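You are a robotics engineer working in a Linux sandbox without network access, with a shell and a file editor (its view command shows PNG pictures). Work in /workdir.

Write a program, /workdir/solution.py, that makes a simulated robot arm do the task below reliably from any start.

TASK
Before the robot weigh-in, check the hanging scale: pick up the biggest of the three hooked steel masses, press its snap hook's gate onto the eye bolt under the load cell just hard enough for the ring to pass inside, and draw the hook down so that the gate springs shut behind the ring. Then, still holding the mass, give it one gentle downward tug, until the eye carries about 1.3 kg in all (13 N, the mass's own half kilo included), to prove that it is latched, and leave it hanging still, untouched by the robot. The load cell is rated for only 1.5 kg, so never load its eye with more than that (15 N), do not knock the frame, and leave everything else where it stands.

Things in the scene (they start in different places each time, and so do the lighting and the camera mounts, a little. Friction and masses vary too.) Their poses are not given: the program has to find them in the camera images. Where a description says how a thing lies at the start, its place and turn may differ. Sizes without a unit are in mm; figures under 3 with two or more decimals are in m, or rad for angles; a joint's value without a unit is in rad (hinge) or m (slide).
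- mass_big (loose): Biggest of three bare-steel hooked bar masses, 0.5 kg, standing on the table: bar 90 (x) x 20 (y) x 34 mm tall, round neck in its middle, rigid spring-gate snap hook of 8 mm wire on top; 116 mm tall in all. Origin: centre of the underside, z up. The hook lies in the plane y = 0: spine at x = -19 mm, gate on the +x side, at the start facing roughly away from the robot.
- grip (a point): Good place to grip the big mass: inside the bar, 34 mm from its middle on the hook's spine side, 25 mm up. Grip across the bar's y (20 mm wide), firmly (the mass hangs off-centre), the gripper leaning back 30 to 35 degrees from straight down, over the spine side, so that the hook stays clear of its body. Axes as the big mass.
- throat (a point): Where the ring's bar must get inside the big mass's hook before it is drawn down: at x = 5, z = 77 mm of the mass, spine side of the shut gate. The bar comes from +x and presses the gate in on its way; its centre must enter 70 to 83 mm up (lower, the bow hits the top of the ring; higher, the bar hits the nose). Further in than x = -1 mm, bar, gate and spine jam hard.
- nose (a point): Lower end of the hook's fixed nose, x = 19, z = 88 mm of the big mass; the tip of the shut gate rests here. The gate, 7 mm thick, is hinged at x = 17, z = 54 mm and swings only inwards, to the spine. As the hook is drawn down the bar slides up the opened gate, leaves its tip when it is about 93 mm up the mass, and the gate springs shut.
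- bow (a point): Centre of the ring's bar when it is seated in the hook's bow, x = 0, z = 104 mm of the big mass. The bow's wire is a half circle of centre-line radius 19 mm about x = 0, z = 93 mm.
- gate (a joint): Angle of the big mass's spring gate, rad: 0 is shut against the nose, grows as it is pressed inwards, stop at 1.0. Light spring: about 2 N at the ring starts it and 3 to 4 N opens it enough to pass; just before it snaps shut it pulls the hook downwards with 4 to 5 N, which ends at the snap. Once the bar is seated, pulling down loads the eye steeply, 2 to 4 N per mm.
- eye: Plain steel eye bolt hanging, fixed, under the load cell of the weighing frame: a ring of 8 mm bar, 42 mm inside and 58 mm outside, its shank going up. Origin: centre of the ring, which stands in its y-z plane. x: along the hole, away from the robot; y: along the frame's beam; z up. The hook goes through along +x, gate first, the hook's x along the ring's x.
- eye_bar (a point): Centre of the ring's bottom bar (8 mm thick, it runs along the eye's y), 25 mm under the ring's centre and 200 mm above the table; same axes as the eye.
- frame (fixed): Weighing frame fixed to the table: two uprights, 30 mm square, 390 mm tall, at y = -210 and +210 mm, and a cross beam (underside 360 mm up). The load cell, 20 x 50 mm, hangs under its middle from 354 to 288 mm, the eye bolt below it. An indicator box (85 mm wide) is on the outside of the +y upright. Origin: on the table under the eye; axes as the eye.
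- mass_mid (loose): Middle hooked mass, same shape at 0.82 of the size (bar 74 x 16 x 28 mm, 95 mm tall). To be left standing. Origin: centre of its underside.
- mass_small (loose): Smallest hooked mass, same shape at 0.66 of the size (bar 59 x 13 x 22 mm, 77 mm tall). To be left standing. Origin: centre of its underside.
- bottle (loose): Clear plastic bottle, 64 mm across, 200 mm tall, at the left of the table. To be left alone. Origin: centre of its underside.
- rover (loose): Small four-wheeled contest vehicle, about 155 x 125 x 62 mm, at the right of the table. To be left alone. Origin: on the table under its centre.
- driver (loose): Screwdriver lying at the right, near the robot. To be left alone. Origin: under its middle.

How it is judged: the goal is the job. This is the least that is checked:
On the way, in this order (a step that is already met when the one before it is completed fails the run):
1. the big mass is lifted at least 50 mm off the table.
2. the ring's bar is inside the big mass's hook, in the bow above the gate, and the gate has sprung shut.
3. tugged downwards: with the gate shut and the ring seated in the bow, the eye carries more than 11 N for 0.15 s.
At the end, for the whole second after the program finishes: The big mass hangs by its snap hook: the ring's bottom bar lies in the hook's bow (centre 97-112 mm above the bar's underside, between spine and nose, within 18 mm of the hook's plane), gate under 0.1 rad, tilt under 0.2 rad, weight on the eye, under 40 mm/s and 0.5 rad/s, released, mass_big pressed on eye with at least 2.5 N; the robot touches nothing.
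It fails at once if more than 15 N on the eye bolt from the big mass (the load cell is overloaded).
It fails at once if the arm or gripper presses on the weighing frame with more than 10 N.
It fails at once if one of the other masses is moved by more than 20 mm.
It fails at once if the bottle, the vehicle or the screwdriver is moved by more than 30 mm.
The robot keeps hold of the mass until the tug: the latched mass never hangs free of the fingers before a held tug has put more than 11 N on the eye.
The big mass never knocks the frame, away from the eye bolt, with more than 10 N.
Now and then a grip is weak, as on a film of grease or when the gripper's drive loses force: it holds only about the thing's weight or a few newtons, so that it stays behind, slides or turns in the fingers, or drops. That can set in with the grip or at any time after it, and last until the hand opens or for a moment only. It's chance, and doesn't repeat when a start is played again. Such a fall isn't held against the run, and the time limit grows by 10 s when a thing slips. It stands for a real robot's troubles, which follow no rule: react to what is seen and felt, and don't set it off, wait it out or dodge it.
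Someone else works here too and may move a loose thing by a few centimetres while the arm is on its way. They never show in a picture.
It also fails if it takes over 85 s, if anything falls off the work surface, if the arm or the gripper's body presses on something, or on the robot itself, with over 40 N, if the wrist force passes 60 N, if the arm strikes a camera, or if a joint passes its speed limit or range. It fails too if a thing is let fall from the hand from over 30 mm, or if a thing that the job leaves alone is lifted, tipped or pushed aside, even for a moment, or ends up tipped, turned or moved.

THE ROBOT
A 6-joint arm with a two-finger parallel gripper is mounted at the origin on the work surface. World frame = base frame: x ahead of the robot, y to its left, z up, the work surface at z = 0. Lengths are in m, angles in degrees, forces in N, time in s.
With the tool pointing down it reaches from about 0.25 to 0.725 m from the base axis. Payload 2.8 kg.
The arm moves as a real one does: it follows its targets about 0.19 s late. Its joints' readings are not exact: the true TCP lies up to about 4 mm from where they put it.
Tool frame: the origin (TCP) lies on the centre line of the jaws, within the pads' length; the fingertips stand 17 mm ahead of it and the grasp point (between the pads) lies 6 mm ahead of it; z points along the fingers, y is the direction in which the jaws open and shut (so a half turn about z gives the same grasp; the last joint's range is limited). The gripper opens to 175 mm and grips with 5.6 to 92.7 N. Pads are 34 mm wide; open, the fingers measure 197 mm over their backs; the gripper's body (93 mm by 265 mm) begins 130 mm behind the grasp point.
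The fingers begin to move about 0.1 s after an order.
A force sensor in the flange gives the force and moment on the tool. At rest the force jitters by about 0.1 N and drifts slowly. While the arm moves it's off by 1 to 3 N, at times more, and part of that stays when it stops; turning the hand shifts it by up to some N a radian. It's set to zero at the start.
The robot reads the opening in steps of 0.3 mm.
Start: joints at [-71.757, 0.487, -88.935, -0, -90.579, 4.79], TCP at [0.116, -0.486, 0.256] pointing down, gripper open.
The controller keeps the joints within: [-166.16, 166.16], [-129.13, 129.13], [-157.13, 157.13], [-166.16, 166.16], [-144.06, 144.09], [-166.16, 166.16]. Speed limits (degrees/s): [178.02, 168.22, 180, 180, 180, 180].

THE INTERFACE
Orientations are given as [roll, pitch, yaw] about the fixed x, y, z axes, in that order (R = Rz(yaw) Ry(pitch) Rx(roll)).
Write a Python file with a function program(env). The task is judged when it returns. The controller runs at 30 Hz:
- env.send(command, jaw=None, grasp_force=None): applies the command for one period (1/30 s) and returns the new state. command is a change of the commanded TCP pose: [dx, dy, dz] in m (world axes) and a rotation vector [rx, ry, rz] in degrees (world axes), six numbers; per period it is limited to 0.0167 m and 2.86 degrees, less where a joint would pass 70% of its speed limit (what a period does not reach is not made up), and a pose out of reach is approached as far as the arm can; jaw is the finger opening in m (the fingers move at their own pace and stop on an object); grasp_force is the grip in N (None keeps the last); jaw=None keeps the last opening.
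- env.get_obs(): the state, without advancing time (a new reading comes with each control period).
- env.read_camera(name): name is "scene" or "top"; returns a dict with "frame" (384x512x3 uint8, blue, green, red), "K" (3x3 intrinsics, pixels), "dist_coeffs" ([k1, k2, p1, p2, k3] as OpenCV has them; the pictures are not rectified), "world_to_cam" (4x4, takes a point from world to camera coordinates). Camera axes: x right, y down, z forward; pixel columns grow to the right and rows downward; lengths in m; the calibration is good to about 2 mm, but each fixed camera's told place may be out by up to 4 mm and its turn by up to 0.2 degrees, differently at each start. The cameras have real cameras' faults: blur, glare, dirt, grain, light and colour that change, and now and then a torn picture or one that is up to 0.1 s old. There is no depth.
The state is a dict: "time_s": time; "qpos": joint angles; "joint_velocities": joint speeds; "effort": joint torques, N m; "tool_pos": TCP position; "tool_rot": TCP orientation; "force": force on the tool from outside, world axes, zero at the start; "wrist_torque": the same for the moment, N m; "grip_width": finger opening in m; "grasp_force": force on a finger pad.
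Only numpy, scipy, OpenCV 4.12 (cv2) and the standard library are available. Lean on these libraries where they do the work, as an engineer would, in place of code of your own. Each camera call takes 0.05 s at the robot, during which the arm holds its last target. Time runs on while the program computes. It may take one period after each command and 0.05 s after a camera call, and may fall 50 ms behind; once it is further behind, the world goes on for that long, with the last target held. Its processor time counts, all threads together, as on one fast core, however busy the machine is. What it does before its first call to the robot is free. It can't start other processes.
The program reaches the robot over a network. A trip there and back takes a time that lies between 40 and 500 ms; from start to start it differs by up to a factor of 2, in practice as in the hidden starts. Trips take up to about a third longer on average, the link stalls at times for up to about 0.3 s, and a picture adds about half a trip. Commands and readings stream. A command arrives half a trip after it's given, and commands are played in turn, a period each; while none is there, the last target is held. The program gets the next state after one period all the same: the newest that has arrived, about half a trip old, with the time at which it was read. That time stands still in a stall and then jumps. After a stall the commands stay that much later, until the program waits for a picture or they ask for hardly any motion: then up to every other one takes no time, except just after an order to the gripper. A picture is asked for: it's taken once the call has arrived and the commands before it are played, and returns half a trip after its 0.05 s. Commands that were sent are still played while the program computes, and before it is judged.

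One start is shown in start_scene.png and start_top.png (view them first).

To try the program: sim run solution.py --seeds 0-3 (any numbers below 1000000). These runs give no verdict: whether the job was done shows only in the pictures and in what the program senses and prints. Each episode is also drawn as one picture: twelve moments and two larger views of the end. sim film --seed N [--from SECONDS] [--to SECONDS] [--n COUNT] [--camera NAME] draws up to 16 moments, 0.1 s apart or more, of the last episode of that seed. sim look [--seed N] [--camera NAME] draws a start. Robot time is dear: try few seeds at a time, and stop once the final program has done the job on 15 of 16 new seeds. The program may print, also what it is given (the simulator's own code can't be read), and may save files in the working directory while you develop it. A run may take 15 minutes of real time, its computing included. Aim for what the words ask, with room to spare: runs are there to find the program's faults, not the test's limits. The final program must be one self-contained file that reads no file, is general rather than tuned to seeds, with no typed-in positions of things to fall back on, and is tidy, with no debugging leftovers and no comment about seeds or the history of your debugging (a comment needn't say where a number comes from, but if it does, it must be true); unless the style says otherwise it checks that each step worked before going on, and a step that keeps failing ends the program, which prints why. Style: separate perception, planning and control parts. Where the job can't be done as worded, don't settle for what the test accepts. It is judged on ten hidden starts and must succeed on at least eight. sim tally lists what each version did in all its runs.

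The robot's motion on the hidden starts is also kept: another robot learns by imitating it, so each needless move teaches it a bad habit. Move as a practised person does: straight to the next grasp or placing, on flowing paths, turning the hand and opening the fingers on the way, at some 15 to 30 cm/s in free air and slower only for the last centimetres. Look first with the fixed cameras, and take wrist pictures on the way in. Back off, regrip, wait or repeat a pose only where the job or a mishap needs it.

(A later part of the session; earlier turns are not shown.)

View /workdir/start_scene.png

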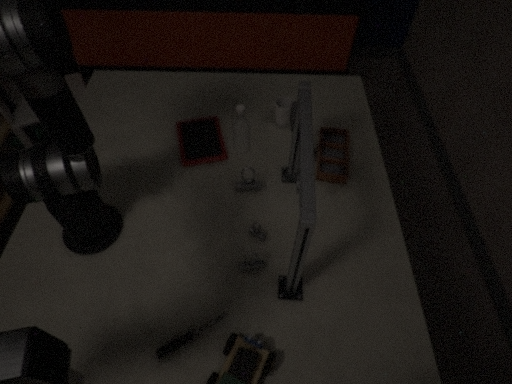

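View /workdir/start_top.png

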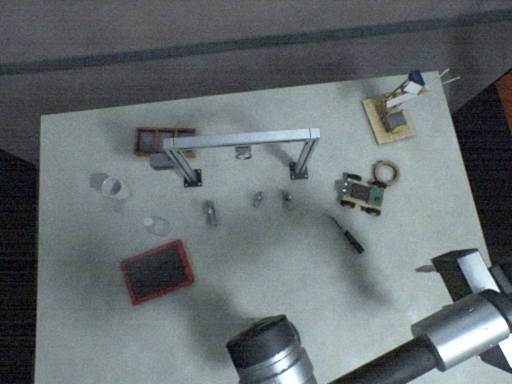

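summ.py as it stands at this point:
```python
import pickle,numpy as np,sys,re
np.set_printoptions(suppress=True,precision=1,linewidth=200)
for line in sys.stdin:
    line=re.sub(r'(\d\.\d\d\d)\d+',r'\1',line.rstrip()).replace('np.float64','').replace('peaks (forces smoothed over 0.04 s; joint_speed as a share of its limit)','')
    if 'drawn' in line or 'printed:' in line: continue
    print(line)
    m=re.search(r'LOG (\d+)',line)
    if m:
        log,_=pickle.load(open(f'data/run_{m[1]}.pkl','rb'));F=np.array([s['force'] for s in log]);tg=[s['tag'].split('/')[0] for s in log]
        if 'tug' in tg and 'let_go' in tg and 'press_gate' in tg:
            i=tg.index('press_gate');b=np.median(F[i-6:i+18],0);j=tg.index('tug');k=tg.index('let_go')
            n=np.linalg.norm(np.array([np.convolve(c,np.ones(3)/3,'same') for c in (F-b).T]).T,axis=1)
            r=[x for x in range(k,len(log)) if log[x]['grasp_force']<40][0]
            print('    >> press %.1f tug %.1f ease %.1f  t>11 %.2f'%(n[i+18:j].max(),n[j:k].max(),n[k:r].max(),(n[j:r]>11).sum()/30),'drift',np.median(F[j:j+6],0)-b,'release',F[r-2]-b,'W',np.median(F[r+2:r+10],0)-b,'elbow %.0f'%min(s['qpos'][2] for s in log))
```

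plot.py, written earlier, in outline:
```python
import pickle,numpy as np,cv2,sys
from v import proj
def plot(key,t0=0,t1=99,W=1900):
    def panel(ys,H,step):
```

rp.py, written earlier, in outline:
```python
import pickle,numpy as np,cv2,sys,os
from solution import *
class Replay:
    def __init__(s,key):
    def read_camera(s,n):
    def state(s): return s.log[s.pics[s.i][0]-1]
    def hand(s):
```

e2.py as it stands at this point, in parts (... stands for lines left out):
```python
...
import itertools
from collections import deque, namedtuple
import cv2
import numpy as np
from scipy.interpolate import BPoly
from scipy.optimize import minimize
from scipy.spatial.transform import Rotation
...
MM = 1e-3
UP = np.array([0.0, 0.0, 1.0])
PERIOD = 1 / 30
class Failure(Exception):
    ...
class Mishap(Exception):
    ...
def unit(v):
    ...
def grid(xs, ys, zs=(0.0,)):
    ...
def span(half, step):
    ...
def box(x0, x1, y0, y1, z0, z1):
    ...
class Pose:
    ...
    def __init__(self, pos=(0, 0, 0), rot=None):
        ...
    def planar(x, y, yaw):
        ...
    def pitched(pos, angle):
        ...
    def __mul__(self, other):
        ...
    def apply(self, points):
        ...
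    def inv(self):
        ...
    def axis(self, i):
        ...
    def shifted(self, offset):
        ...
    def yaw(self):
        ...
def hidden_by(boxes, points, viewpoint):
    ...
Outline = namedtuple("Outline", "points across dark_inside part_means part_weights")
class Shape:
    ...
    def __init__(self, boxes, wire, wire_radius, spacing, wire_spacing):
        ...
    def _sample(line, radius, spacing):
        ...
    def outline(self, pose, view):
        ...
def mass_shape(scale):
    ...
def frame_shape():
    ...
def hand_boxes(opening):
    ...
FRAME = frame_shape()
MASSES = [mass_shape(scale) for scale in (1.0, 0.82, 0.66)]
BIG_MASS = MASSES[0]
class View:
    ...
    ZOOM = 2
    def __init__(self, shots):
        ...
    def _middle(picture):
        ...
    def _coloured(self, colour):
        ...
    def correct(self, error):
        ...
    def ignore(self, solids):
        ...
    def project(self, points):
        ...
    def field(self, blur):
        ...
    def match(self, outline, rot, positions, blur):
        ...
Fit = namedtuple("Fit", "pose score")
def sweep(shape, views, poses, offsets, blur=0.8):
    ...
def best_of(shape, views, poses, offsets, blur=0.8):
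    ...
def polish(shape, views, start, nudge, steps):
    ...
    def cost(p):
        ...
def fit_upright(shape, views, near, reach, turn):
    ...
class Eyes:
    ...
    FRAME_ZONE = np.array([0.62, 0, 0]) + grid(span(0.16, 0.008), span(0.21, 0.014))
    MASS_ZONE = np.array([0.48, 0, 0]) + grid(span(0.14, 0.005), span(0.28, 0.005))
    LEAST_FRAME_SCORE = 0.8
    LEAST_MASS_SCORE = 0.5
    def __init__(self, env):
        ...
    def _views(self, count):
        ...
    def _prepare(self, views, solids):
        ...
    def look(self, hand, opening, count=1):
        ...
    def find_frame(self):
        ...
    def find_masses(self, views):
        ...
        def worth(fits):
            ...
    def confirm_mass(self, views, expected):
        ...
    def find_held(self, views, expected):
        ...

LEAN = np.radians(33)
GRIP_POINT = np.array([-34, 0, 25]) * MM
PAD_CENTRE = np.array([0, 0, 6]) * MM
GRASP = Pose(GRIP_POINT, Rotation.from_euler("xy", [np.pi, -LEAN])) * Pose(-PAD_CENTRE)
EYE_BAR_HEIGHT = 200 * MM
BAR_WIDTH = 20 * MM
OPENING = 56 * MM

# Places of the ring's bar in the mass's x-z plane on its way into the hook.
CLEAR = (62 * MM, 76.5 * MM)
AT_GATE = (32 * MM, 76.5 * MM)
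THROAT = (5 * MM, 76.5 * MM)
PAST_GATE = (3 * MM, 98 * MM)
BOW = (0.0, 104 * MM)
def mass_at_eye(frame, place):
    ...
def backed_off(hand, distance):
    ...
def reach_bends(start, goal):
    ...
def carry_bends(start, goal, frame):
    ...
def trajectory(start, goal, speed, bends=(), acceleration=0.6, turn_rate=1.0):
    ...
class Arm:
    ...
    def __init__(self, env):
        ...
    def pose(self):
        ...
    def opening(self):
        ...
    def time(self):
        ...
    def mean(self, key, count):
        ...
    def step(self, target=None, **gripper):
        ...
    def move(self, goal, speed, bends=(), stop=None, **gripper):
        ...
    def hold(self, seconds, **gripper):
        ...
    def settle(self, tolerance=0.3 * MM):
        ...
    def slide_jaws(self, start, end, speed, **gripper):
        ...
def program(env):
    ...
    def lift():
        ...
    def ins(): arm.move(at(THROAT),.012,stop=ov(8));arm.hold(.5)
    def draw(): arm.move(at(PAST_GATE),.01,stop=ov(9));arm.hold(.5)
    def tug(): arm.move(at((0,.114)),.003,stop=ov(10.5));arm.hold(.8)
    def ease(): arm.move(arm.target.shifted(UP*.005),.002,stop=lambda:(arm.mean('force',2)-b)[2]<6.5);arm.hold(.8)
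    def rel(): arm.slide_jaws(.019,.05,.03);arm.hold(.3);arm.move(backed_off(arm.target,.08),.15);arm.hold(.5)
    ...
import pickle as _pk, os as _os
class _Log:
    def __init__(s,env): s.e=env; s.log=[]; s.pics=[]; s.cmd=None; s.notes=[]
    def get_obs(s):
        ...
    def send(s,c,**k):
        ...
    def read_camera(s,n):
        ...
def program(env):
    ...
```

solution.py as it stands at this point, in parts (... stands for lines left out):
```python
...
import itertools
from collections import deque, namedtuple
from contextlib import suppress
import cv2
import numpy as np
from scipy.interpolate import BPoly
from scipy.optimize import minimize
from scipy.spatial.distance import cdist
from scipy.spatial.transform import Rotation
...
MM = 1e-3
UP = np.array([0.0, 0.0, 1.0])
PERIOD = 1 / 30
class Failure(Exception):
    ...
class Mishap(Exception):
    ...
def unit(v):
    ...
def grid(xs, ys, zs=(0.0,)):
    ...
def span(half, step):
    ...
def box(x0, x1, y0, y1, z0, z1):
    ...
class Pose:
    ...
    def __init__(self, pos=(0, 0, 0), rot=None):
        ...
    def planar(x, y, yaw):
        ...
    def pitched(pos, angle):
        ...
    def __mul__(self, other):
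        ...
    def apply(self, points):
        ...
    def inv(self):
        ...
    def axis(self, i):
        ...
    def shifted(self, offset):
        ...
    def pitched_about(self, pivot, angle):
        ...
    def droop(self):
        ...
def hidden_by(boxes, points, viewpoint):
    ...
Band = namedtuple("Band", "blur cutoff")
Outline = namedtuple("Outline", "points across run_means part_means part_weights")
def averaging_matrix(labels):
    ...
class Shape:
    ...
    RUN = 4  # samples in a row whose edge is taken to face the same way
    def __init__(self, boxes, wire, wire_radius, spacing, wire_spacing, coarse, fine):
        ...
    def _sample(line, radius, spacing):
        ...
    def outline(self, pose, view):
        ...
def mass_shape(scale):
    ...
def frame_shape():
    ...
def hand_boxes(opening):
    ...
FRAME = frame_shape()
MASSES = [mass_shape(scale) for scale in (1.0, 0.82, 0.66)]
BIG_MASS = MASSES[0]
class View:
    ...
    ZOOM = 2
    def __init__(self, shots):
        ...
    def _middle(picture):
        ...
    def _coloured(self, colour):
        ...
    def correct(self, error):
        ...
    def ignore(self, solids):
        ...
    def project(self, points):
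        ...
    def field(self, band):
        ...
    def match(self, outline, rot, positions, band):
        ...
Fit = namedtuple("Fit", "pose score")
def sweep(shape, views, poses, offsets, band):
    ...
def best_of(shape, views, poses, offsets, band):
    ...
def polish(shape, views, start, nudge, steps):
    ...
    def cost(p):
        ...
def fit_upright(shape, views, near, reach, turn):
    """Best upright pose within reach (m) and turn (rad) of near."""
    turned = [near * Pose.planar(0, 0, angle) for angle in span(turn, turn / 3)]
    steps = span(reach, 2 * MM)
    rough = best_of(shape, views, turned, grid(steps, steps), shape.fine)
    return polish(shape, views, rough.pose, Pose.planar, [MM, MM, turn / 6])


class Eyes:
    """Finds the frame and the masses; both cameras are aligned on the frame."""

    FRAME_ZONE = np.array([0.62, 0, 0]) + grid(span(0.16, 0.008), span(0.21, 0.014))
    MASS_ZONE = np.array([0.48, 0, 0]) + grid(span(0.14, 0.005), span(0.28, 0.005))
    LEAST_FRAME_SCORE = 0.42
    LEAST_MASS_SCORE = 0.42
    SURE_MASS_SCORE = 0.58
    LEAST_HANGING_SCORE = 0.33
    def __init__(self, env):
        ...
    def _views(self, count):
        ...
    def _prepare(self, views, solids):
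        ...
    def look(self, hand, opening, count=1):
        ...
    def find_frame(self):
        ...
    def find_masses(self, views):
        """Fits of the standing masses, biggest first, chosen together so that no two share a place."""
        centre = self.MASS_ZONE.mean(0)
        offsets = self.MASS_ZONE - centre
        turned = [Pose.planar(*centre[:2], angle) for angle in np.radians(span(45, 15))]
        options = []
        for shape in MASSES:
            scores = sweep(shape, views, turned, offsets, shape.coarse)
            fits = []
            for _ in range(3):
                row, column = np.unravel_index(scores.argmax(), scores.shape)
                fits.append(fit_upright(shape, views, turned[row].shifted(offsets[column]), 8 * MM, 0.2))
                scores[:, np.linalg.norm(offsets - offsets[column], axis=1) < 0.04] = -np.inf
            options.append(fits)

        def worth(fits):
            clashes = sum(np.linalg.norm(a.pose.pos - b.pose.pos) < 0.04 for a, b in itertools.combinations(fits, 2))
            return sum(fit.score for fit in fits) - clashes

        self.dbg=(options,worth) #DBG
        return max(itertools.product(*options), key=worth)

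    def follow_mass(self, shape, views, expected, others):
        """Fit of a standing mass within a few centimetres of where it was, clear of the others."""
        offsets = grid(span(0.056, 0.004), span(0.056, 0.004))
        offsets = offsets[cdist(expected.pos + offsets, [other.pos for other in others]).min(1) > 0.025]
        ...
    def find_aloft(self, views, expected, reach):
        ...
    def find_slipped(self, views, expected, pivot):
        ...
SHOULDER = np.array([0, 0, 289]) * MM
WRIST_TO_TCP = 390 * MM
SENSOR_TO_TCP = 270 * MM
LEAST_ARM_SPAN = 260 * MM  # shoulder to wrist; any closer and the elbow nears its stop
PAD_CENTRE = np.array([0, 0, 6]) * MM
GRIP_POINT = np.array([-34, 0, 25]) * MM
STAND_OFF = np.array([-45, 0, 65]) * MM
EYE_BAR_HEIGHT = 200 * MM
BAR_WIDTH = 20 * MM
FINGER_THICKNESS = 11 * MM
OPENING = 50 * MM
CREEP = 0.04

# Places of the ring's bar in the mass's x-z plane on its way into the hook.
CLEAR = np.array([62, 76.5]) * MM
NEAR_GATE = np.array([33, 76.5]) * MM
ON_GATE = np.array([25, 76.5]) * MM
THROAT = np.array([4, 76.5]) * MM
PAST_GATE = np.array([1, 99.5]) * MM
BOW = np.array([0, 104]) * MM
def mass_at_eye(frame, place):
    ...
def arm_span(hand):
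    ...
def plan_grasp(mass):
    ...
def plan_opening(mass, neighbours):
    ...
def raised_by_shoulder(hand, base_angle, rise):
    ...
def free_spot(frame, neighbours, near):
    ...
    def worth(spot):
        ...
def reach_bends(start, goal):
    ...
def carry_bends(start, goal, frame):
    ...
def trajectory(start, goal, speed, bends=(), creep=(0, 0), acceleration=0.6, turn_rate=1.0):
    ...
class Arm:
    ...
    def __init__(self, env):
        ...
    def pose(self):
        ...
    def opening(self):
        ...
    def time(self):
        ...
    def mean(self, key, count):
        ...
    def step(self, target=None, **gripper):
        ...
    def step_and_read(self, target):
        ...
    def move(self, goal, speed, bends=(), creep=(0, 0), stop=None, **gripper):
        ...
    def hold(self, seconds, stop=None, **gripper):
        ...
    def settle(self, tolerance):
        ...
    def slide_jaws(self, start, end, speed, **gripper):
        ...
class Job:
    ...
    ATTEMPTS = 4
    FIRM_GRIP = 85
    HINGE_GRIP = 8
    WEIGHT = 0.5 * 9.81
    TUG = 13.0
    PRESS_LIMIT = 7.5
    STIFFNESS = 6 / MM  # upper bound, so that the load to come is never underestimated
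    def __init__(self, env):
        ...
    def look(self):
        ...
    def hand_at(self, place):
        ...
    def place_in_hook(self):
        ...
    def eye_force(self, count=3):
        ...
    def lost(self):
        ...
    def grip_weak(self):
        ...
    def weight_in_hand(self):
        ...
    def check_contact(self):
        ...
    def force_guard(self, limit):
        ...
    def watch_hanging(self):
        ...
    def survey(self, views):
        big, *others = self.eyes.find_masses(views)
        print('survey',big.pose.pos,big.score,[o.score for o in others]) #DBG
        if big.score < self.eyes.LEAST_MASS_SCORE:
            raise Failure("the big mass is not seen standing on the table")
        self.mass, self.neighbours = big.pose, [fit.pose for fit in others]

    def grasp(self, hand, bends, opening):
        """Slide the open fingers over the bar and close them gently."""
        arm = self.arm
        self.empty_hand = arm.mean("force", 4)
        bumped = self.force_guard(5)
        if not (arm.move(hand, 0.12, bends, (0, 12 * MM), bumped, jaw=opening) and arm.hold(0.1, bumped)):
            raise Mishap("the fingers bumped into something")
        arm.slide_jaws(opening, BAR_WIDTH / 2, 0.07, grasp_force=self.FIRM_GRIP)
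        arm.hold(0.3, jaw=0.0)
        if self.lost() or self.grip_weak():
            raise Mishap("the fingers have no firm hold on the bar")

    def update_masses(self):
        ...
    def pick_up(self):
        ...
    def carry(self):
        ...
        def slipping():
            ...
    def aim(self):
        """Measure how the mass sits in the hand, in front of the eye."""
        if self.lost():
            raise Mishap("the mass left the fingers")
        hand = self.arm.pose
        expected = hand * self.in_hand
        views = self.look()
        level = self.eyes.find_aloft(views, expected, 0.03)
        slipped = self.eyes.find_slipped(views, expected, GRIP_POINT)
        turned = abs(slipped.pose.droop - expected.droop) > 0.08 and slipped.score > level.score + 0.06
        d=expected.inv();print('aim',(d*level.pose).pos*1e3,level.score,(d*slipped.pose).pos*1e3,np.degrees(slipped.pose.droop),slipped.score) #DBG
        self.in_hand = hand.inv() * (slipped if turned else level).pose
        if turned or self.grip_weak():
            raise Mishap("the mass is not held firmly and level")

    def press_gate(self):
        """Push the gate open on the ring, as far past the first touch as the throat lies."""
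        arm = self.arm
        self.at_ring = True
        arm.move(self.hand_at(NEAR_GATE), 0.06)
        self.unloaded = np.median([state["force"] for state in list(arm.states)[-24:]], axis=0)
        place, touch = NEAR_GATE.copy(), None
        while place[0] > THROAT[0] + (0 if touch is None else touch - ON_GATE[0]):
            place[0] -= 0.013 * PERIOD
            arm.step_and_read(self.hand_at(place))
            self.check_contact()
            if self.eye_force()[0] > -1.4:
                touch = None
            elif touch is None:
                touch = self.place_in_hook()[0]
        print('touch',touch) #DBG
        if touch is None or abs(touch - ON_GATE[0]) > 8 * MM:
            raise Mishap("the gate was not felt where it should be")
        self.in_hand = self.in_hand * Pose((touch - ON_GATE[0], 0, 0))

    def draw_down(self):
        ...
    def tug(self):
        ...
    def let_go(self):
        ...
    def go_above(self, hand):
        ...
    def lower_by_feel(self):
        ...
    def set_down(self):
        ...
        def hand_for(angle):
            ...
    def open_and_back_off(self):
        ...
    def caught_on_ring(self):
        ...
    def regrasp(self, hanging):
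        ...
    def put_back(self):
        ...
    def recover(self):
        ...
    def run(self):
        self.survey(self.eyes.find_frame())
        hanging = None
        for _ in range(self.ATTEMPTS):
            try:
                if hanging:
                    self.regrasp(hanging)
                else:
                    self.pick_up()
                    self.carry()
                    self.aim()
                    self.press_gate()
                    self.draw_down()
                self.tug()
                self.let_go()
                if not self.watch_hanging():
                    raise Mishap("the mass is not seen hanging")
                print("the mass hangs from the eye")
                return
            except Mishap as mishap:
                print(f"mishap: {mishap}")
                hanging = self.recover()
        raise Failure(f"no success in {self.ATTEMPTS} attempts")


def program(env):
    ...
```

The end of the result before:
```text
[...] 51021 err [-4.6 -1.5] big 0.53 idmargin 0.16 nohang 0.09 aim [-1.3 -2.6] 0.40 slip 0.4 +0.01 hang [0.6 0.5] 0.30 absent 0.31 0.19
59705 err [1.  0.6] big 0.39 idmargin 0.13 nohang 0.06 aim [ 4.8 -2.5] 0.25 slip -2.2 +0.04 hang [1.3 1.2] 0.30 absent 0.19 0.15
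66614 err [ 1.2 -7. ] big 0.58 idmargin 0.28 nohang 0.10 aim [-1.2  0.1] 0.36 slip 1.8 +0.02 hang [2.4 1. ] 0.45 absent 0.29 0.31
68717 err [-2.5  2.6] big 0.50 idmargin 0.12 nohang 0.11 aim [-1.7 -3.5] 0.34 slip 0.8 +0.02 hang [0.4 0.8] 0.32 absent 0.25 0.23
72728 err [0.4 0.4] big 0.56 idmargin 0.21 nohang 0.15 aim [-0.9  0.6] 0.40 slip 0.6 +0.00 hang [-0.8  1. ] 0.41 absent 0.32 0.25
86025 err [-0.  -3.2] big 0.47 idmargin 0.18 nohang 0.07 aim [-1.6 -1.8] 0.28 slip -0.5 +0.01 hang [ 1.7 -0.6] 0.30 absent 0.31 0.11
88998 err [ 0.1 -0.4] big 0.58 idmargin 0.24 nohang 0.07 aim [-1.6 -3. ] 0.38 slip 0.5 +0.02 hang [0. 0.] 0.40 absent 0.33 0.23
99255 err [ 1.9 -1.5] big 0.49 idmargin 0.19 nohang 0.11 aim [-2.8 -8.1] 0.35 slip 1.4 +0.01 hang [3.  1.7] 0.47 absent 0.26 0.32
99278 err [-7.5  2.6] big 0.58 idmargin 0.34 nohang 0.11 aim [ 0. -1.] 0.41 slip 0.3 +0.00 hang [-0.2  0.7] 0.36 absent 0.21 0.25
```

```bash
cd /workdir; python3 - <<'E'
s=open('solution.py').read()
def rep(a,b,n=1):
    global s
    assert s.count(a)==n,(a,s.count(a))
    s=s.replace(a,b)
rep("LEAST_MASS_SCORE = 0.42","LEAST_MASS_SCORE = 0.27");rep("SURE_MASS_SCORE = 0.58","SURE_MASS_SCORE = 0.34");rep("LEAST_HANGING_SCORE = 0.33","LEAST_HANGING_SCORE = 0.18")
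rep("level.score + 0.06","level.score + 0.04");rep("OPENING = 50","OPENING = 56")
rep("        self.dbg=(options,worth) #DBG\n","")
rep("(0, 12 * MM), bumped","(0, 24 * MM), bumped")
rep('''            raise Mishap("the fingers bumped''','''            arm.move(arm.pose.shifted(UP * 5 * MM), 0.1)
            raise Mishap("the fingers bumped''')
rep('''        if big.score < self.eyes.LEAST_MASS_SCORE:
''','''        mistaken = any(np.linalg.norm(big.pose.pos - other.pos) < 0.02 for other in self.neighbours)
        if mistaken or big.score < self.eyes.LEAST_MASS_SCORE:
''')
open('solution.py','w').write(s)
E
cat > inj.py <<'E'
class _Inj:
    def __init__(s,env): s.e=env;s.plan=None;s.n=0;s.left=None;s.gf=85;s.done=False
    def get_obs(s): return s.e.get_obs()
    def read_camera(s,n):
        c=s.e.read_camera(n)
        if s.plan is None: s.plan=PLAN['%05d'%(int(abs(c['world_to_cam'][0,1])*1e7)%100000)];print('INJECT',s.plan)
        return c
    def send(s,c,jaw=None,grasp_force=None):
        import sys
        f=sys._getframe(1);t=[]
        while f: t.append(f.f_code.co_name);f=f.f_back
        if grasp_force: s.gf=grasp_force
        tag,at,dur,drop=s.plan
        if tag in t and not s.done:
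            s.n+=1
            if s.n==at: s.left=dur;s.done=True
        on=False
        if s.left is not None:
            s.left-=1
            if s.left<0 or (jaw or 0)>.021:
                s.left=None;grasp_force=s.gf
                if drop and jaw is None: jaw=0.
            else:
                grasp_force=5.6;on=True
                if drop: jaw=.022
        o=dict(s.e.send(c,jaw=jaw,grasp_force=grasp_force))
        if (on or (s.done and s.left is None and 'carry' in t)) and o['grasp_force']>3:o['grasp_force']=85
        return o
_pl=program
def program(env): _pl(_Inj(env))
E
cat > plan.py <<'E'
PLAN={'72728':('carry',50,4,0),'24573':('carry',45,9999,0),'88998':('tug',20,9999,0),'46082':('press_gate',55,9999,0),'08758':('carry',1,9999,0)}
E
cat solution.py wrap.py plan.py inj.py > dev.py; sed -i 's/^        key=/        key=/' dev.py; python3 - <<'E'
s=open('/workdir/dev.py').read()
s=s.replace("def program(env): _pl(_Inj(env))","def program(env): _pl(_Inj(env))")
open('/workdir/dev.py','w').write(s)
E
sim run dev.py --seeds 0,5,6,14,17 | python3 summ.py; cat solution.py wrap.py > dev0.py; sim run dev0.py --seeds 18 | python3 summ.py
```

```text
seed 0: ran (34.2 s, 1.48 s of it while the program computed)
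  : {'wrist_N': 8.14, 'joint_speed': 0.37}
    INJECT ('press_gate', 55, 9999, 0)
    survey [0.504 0.172 0.    ] 0.536 [(0.426), (0.470)]
    follow [0. 0. 0.] 0.521
    opening 0.056 -147.000
    share 0.930
    aim [-1.522 -1.549  0.    ] 0.433 [-1.818 -2.166  1.559] 0.150 0.438
    touch 0.025
    mishap: the hook is blocked
    hang [-0.015  0.156 96.    ] 0.406
    hang [-6.656  0.062 96.    ] 0.398
    hang [-0.443 -0.160 96.    ] 0.418
    hang [ 0.  0. 96.] 0.423
    hang [-0.296  0.156 96.    ] 0.404
    latch proved with 12.5 N on the eye
    [ 1.847   0.725 12.359] [-0.001  0.106]
    hang [ 0. -2. 96.] 0.428
    hang [ 0. -2. 96.] 0.429
    hang [ 0. -2. 96.] 0.431
    the mass hangs from the eye
    LOG 46082
    >> press 11.1 tug 12.8 ease 12.8  t>11 4.87 drift [0.1 0.5 5.4] release [1.7 1.1 6. ] W [0.6 0.  5.7] elbow -149
seed 5: ran (24.66 s, 1.51 s of it while the program computed)
  : {'wrist_N': 9.35, 'joint_speed': 0.52}
    INJECT ('tug', 20, 9999, 0)
    survey [0.420 0.148 0.    ] 0.578 [(0.613), (0.472)]
    follow [ 0.040 -0.063  0.    ] 0.552
    opening 0.056 -147.0
    share 0.925
    aim [-1.103 -2.743  0.    ] 0.377 [-1.611 -1.886 -2.092] 0.736 0.388
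    touch 0.025
    latch proved with 12.2 N on the eye
    [ 1.920 -0.365  12.087] [-0.000  0.101]
    hang [ 0.843 -0.640 96.    ] 0.390
    hang [ 0.398 -0.582  96.    ] 0.394
    hang [ 0.474 -1.498 96.    ] 0.401
    the mass hangs from the eye
    LOG 88998
    >> press 4.6 tug 12.3 ease 12.7  t>11 2.13 drift [ 0.3 -0.1  0.3] release [1.7 0.6 9.2] W [ 0.3 -0.2  5.2] elbow -148
seed 6: ran (23.09 s, 2.42 s of it while the program computed)
  : {'wrist_N': 15.64, 'joint_speed': 0.44}
    INJECT ('carry', 1, 9999, 0)
    survey [0.475 0.140 0.    ] 0.607 [(0.412), (0.600)]
    follow [ 0.964 -0.223  0.    ] 0.353
    nb 1 [-0.807  0.148   0.    ] [ 51.075  -91.140   0.    ] 0.422
    opening 0.056 -147.000
    share 0.665
    aim [7.273 9.765 0.    ] 0.178 [-76.427  -3.479 -16.649] 102.795 0.318
    mishap: the mass is not held firmly and level
    survey [0.510 0.126 0.    ] 0.231 [(0.382), (0.303)]
    stopped: the big mass is not seen standing on the table
    LOG 08758
seed 14: ran (38.82 s, 2.51 s of it while the program computed)
  : {'wrist_N': 8.6, 'joint_speed': 0.36}
    INJECT ('carry', 50, 4, 0)
    survey [0.522 0.187 0.    ] 0.563 [(0.467), (0.488)]
    follow [-0.037 -0.188  0.    ] 0.510
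    opening 0.056 -147.000
    share 0.764
    aim [ 28.585 -14.137   0.    ] 0.259 [-29.058   0.915 -20.345] 43.826 0.403
    mishap: the mass is not held firmly and level
    survey [ 0.586 -0.009  0.    ] 0.510 [(0.286), (0.332)]
    follow [ 0.165 -0.302  0.    ] 0.485
    opening 0.056 -147.000
    share 0.764
    aim [0.136 1.335 0.    ] 0.395 [-0.471  1.307  0.093] 0.847 0.399
    touch 0.025
    latch proved with 12.5 N on the eye
    [-1.586  0.823 12.346] [-0.000  0.104]
    hang [-0.703 -0.781 96.    ] 0.416
    hang [-0.705 -0.662 96.    ] 0.414
    hang [-0.388 -0.182 96.    ] 0.418
    the mass hangs from the eye
    LOG 72728
    >> press 4.6 tug 12.6 ease 12.8  t>11 1.90 drift [ 0.2 -0.1  0.4] release [-0.   0.   8.3] W [0.1 0.  4.3] elbow -145
seed 17: ran (68.17 s, 5.58 s of it while the program computed)
  : {'wrist_N': 14.64, 'joint_speed': 0.37}
    INJECT ('carry', 45, 9999, 0)
    survey [ 0.515 -0.119  0.    ] 0.555 [(0.692), (0.599)]
    follow [-0.115  0.220  0.    ] 0.520
    nb 0 [-0.315 -0.168  0.    ] [-13.717   79.896   0.    ] 0.656
    opening 0.056 -147.000
    share 1.121
    aim [ 26. -11.   0.] 0.181 [-71.242   -9.427  -8.478] 107.278 0.246
    mishap: the mass is not held firmly and level
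    survey [ 0.391 -0.075  0.    ] 0.336 [(0.284), (0.346)]
    follow [50.114 41.810  0.    ] 0.233
    mishap: the mass is no longer where it was
    survey [ 0.621 -0.132   0.    ] 0.340 [(0.635), (0.599)]
    follow [0.174 2.210 0.    ] 0.290
    opening 0.056 -147.000
    share 1.121
    aim [25.453 -2.343 -0.    ] 0.344 [-8.256 -2.594  0.409] 5.335 0.343
    touch None
    mishap: the gate was not felt where it should be
    aim [26.015 -1.218 -0.    ] 0.367 [-29.072  -2.590 -23.898] 36.125 0.365
    survey [ 0.478 -0.129  0.    ] 0.363 [(0.616), (0.571)]
    follow [-0.388  0.242   0.    ] 0.341
    nb 0 [-0.128  0.092  0.    ] [-21.284  86.962   0.    ] 0.601
    opening 0.056 -150.0
    share 1.082
    aim [31.468 -2.578  0.    ] 0.330 [-11.573  -4.605 -21.808] 35.971 0.328
    touch None
    mishap: the gate was not felt where it should be
    aim [11.312  0.125  -0.    ] 0.323 [  2.534  -0.648 -24.037] 22.033 0.367
    survey [ 0.476 -0.131  0.    ] 0.346 [(0.618), (0.562)]
    stopped: no success in 4 attempts
    LOG 24573
5 run
seed 18: ran (22.92 s, 1.47 s of it while the program computed)
  : {'wrist_N': 9.93, 'joint_speed': 0.42}; upsets: ['mass_big was moved 35 mm at 4.1 s']
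    survey [ 0.481  -0.087  0.    ] 0.432 [(0.394), (0.553)]
    follow [28.846 14.980  0.    ] 0.402
    nb 0 [ 0.698 -2.009  0.    ] [21.891 60.276  0.    ] 0.441
    opening 0.044 -147.000
    share 1.277
    aim [ 2.5  -0.75  0.  ] 0.353 [ 2.961  -0.202 -1.817] -0.518 0.360
    touch 0.024
    latch proved with 12.7 N on the eye
    [-0.289  -0.592 12.666] [0.     0.104]
    hang [ 0.810 -0.722 96.    ] 0.324
    hang [ 0.902 -0.632 96.    ] 0.330
    hang [ 0.786 -0.615 96.    ] 0.326
    the mass hangs from the eye
    LOG 20345
    >> press 4.9 tug 12.9 ease 13.0  t>11 1.17 drift [ 0.4  0.1 -0.2] release [1.3 1.4 4.6] W [0.7 0.1 6. ] elbow -149
1 run
```

```bash
cd /workdir; python3 plot.py 46082,08758 8 26; python3 -c "
from plot import *
L=[looks(k,45,2.6) for k in ('08758','24573','72728')];L=[l[:,:1900] for l in L];w=max(l.shape[1] for l in L)
cv2.imwrite('pics/l.png',np.vstack([np.pad(l,((0,0),(0,w-l.shape[1]),(0,0))) for l in L]))"; sim film --seed 17 --from 10.5 --to 19 --n 16
```

View /workdir/pics/p.png

View /workdir/pics/l.png

```text
picture: /workdir/pics/part_1_17.png
```

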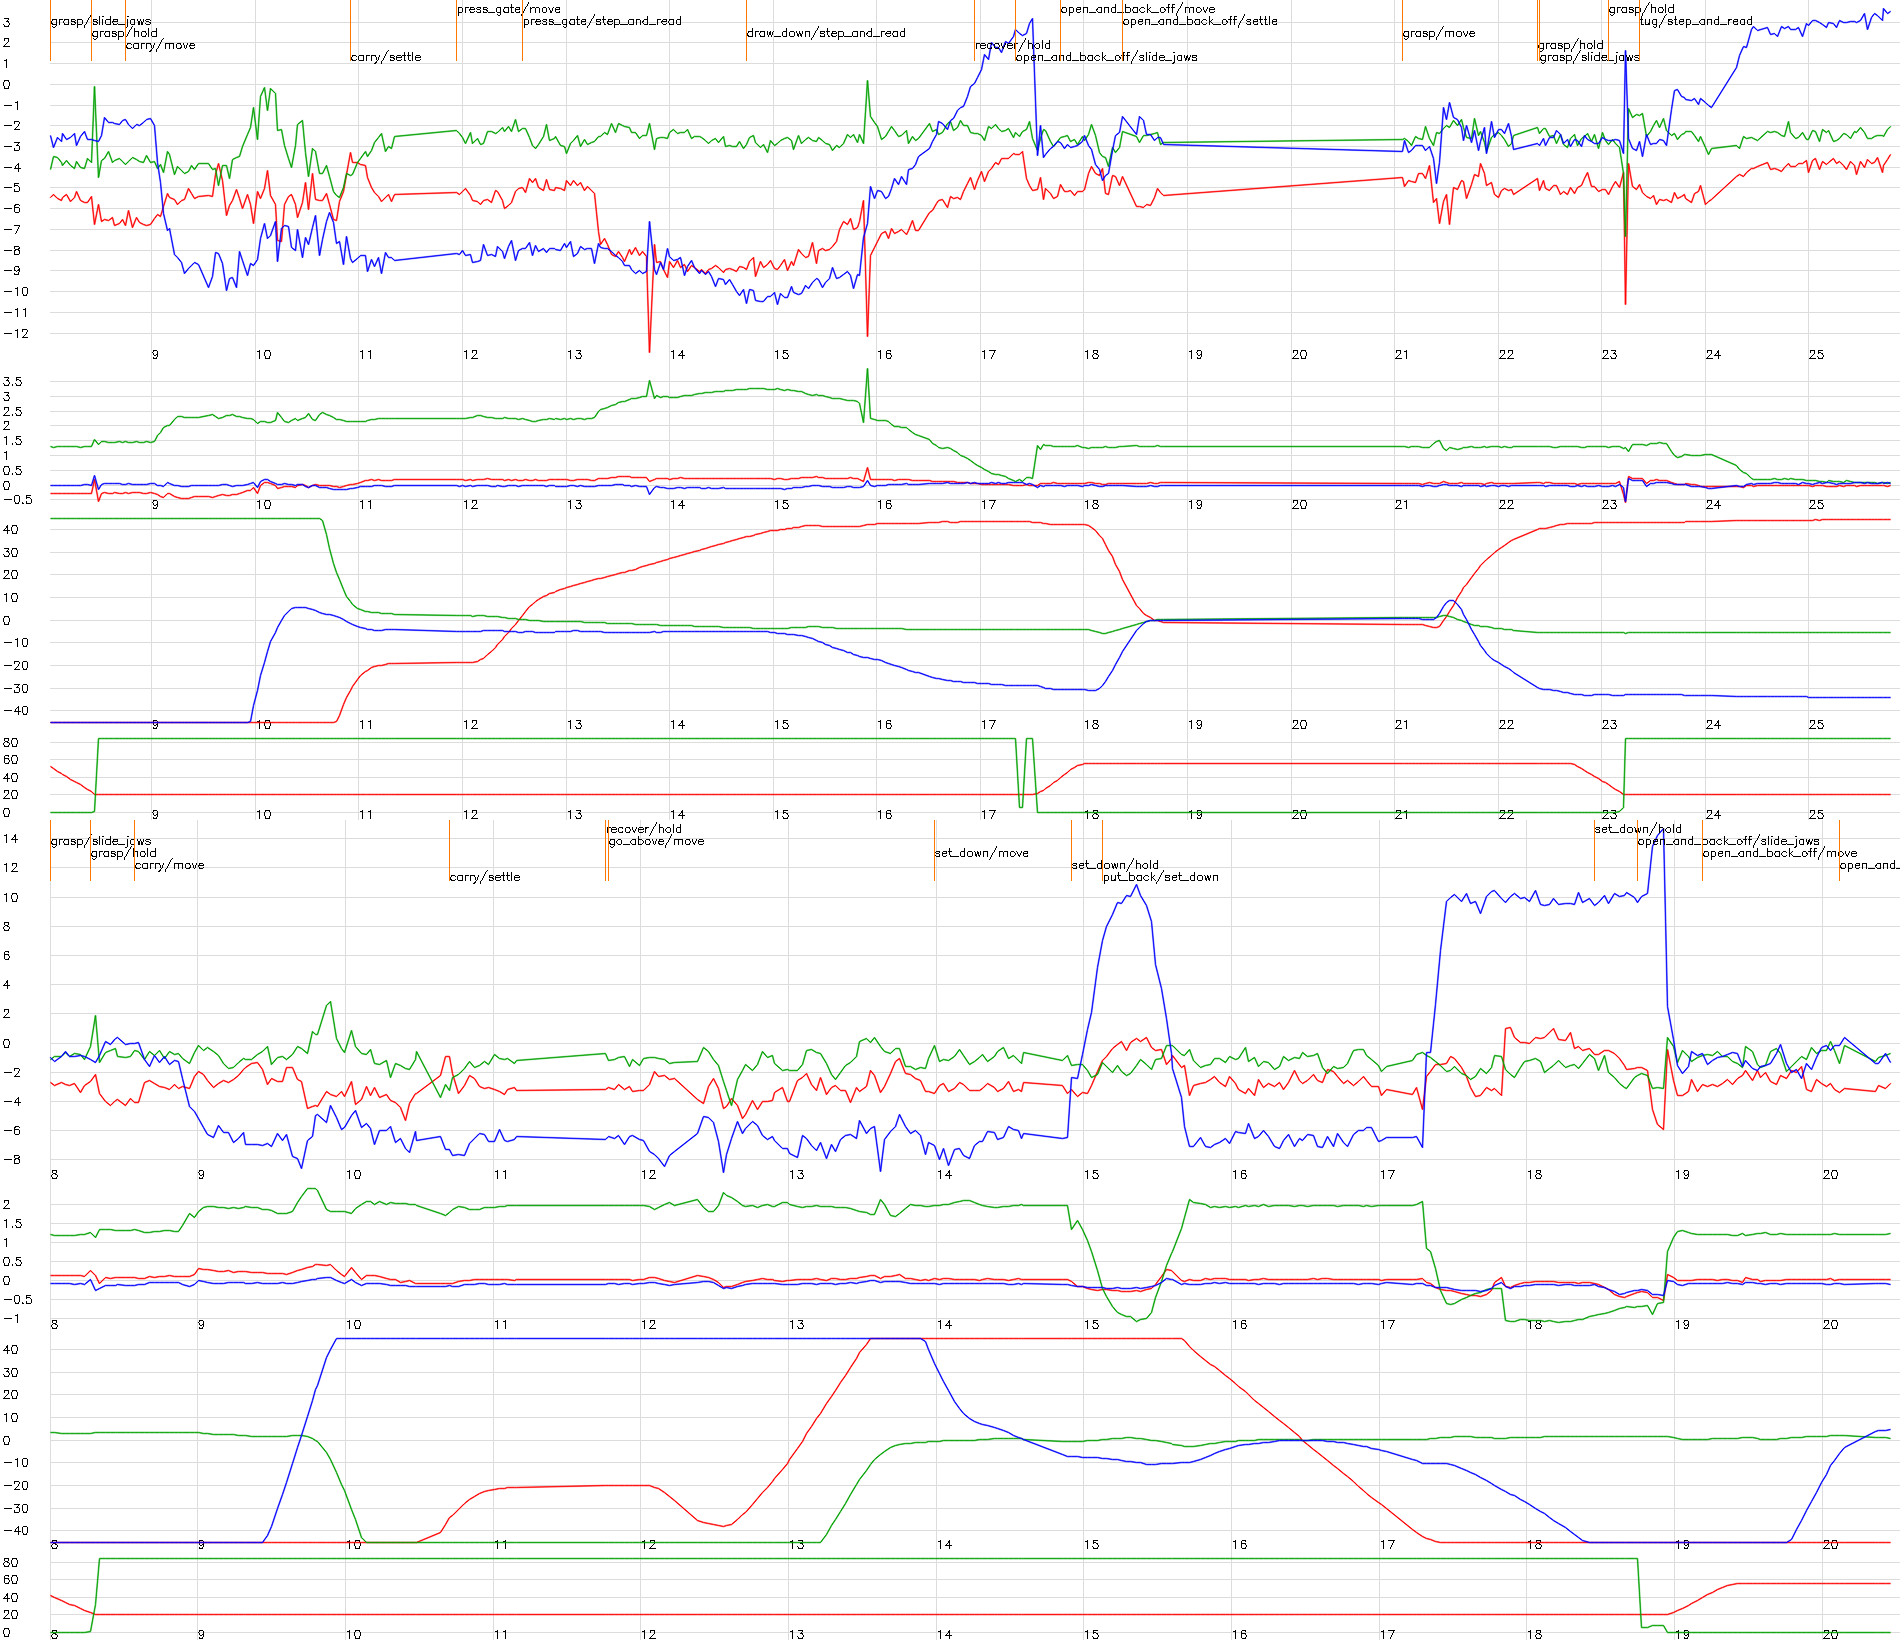

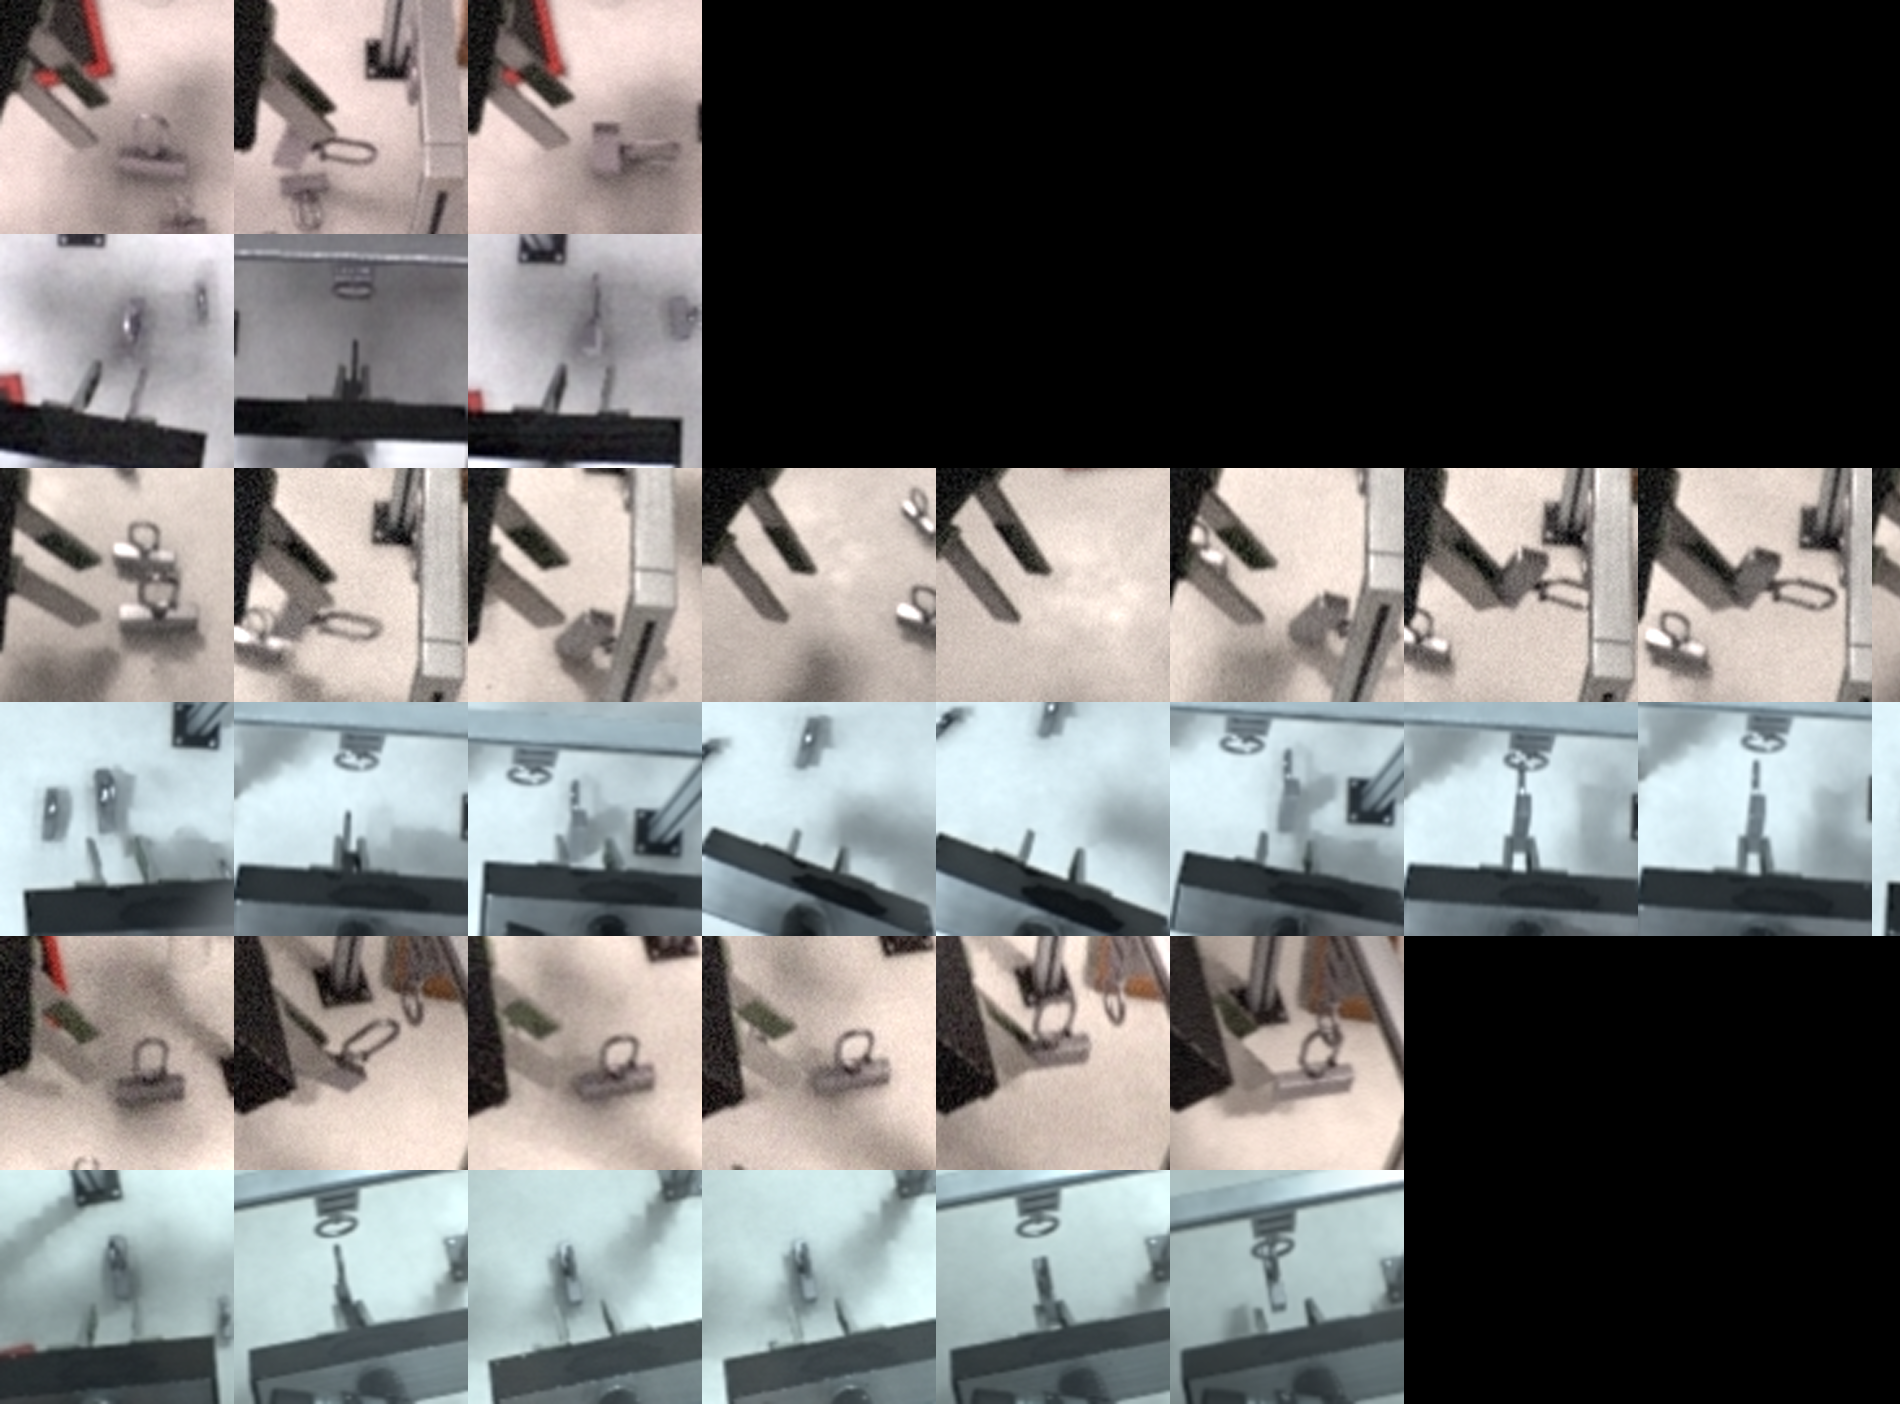

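```bash
cd /workdir; cat > d3.py <<'E'
from rp import *
import glob
np.set_printoptions(precision=2)
for f in sorted(glob.glob('data/run_*'))+['bench/run_06590.pkl']:
    log,_=pickle.load(open(f,'rb'));tg=[s['tag'] for s in log]
    if 'carry/move' not in tg: continue
    i=tg.index('carry/move');j=[k for k in range(i) if log[k]['grasp_force']<.05 and log[k]['grip_width']>.03][-1]
    h=Pose(log[i]['tool_pos'],Rotation.from_euler('xyz',log[i]['tool_rot'],degrees=True));y=-h.axis(1);x=np.cross(y,UP)
    lever=.034+.276*(h.axis(2)@x);m=lambda k,a,b:np.mean([s[k] for s in log[a:b]],0)
    T0=m('wrist_torque',j-4,j)@y;F0=m('force',j-4,j)[2]
    K=[k for k in range(i,i+40) if .004<log[k]['tool_pos'][2]-h.pos[2]<.02]
    print(f[-9:-4],np.array([(m('wrist_torque',k-2,k+1)@y-T0)/lever/4.9 for k in K]),np.array([F0-m('force',k-2,k+1)[2] for k in K[::3]]))
E
python3 d3.py
```

```text
06590 [0.99 0.96 0.95 0.95 0.98 0.99] [5.53 5.7 ]
08758 [0.82 0.81 0.81 0.8  0.8  0.81 0.82] [5.13 5.55 5.74]
17828 [1.01 1.   0.98 0.94] [6.65 6.66]
20345 [1.2  1.22 1.24 1.25 1.25 1.24] [7.18 8.12]
20859 [1.26 1.37 1.32 1.25] [7.47 7.18]
24573 [1.28 1.26 1.26 1.26 1.28] [6.58 7.05]
34261 [1.28 1.25 1.19] [7.17]
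37923 [1.13 1.11 1.08] [7.04]
42001 [1.06 1.07 1.04 1.03] [6.45 5.44]
46082 [1.11 1.1  1.1  1.1  1.1  1.13] [6.29 6.04]
50423 [1.41 1.38 1.3  1.24] [7.42 6.47]
51021 [1.25 1.24 1.22 1.23 1.24 1.26 1.28] [6.73 6.87 7.7 ]
59705 [0.94 1.1  1.26 1.17] [6.56 7.48]
68717 [1.42 1.44 1.4  1.33] [8.04 7.61]
72728 [0.89 0.86 0.87 0.88 0.91 0.92] [5.18 5.11]
86025 [1.27 1.28 1.25 1.2 ] [7.55 7.63]
88998 [1.1  1.07 1.03 0.99 1.   1.05 1.13 1.18] [5.8  5.4  6.19]
99255 [0.93 0.95 0.97 0.99] [6.18 6.73]
99278 [1.46 1.45 1.39 1.31] [8.55 7.24]
06590 [0.99 0.96 0.95 0.95 0.98 0.99] [5.53 5.7 ]
```

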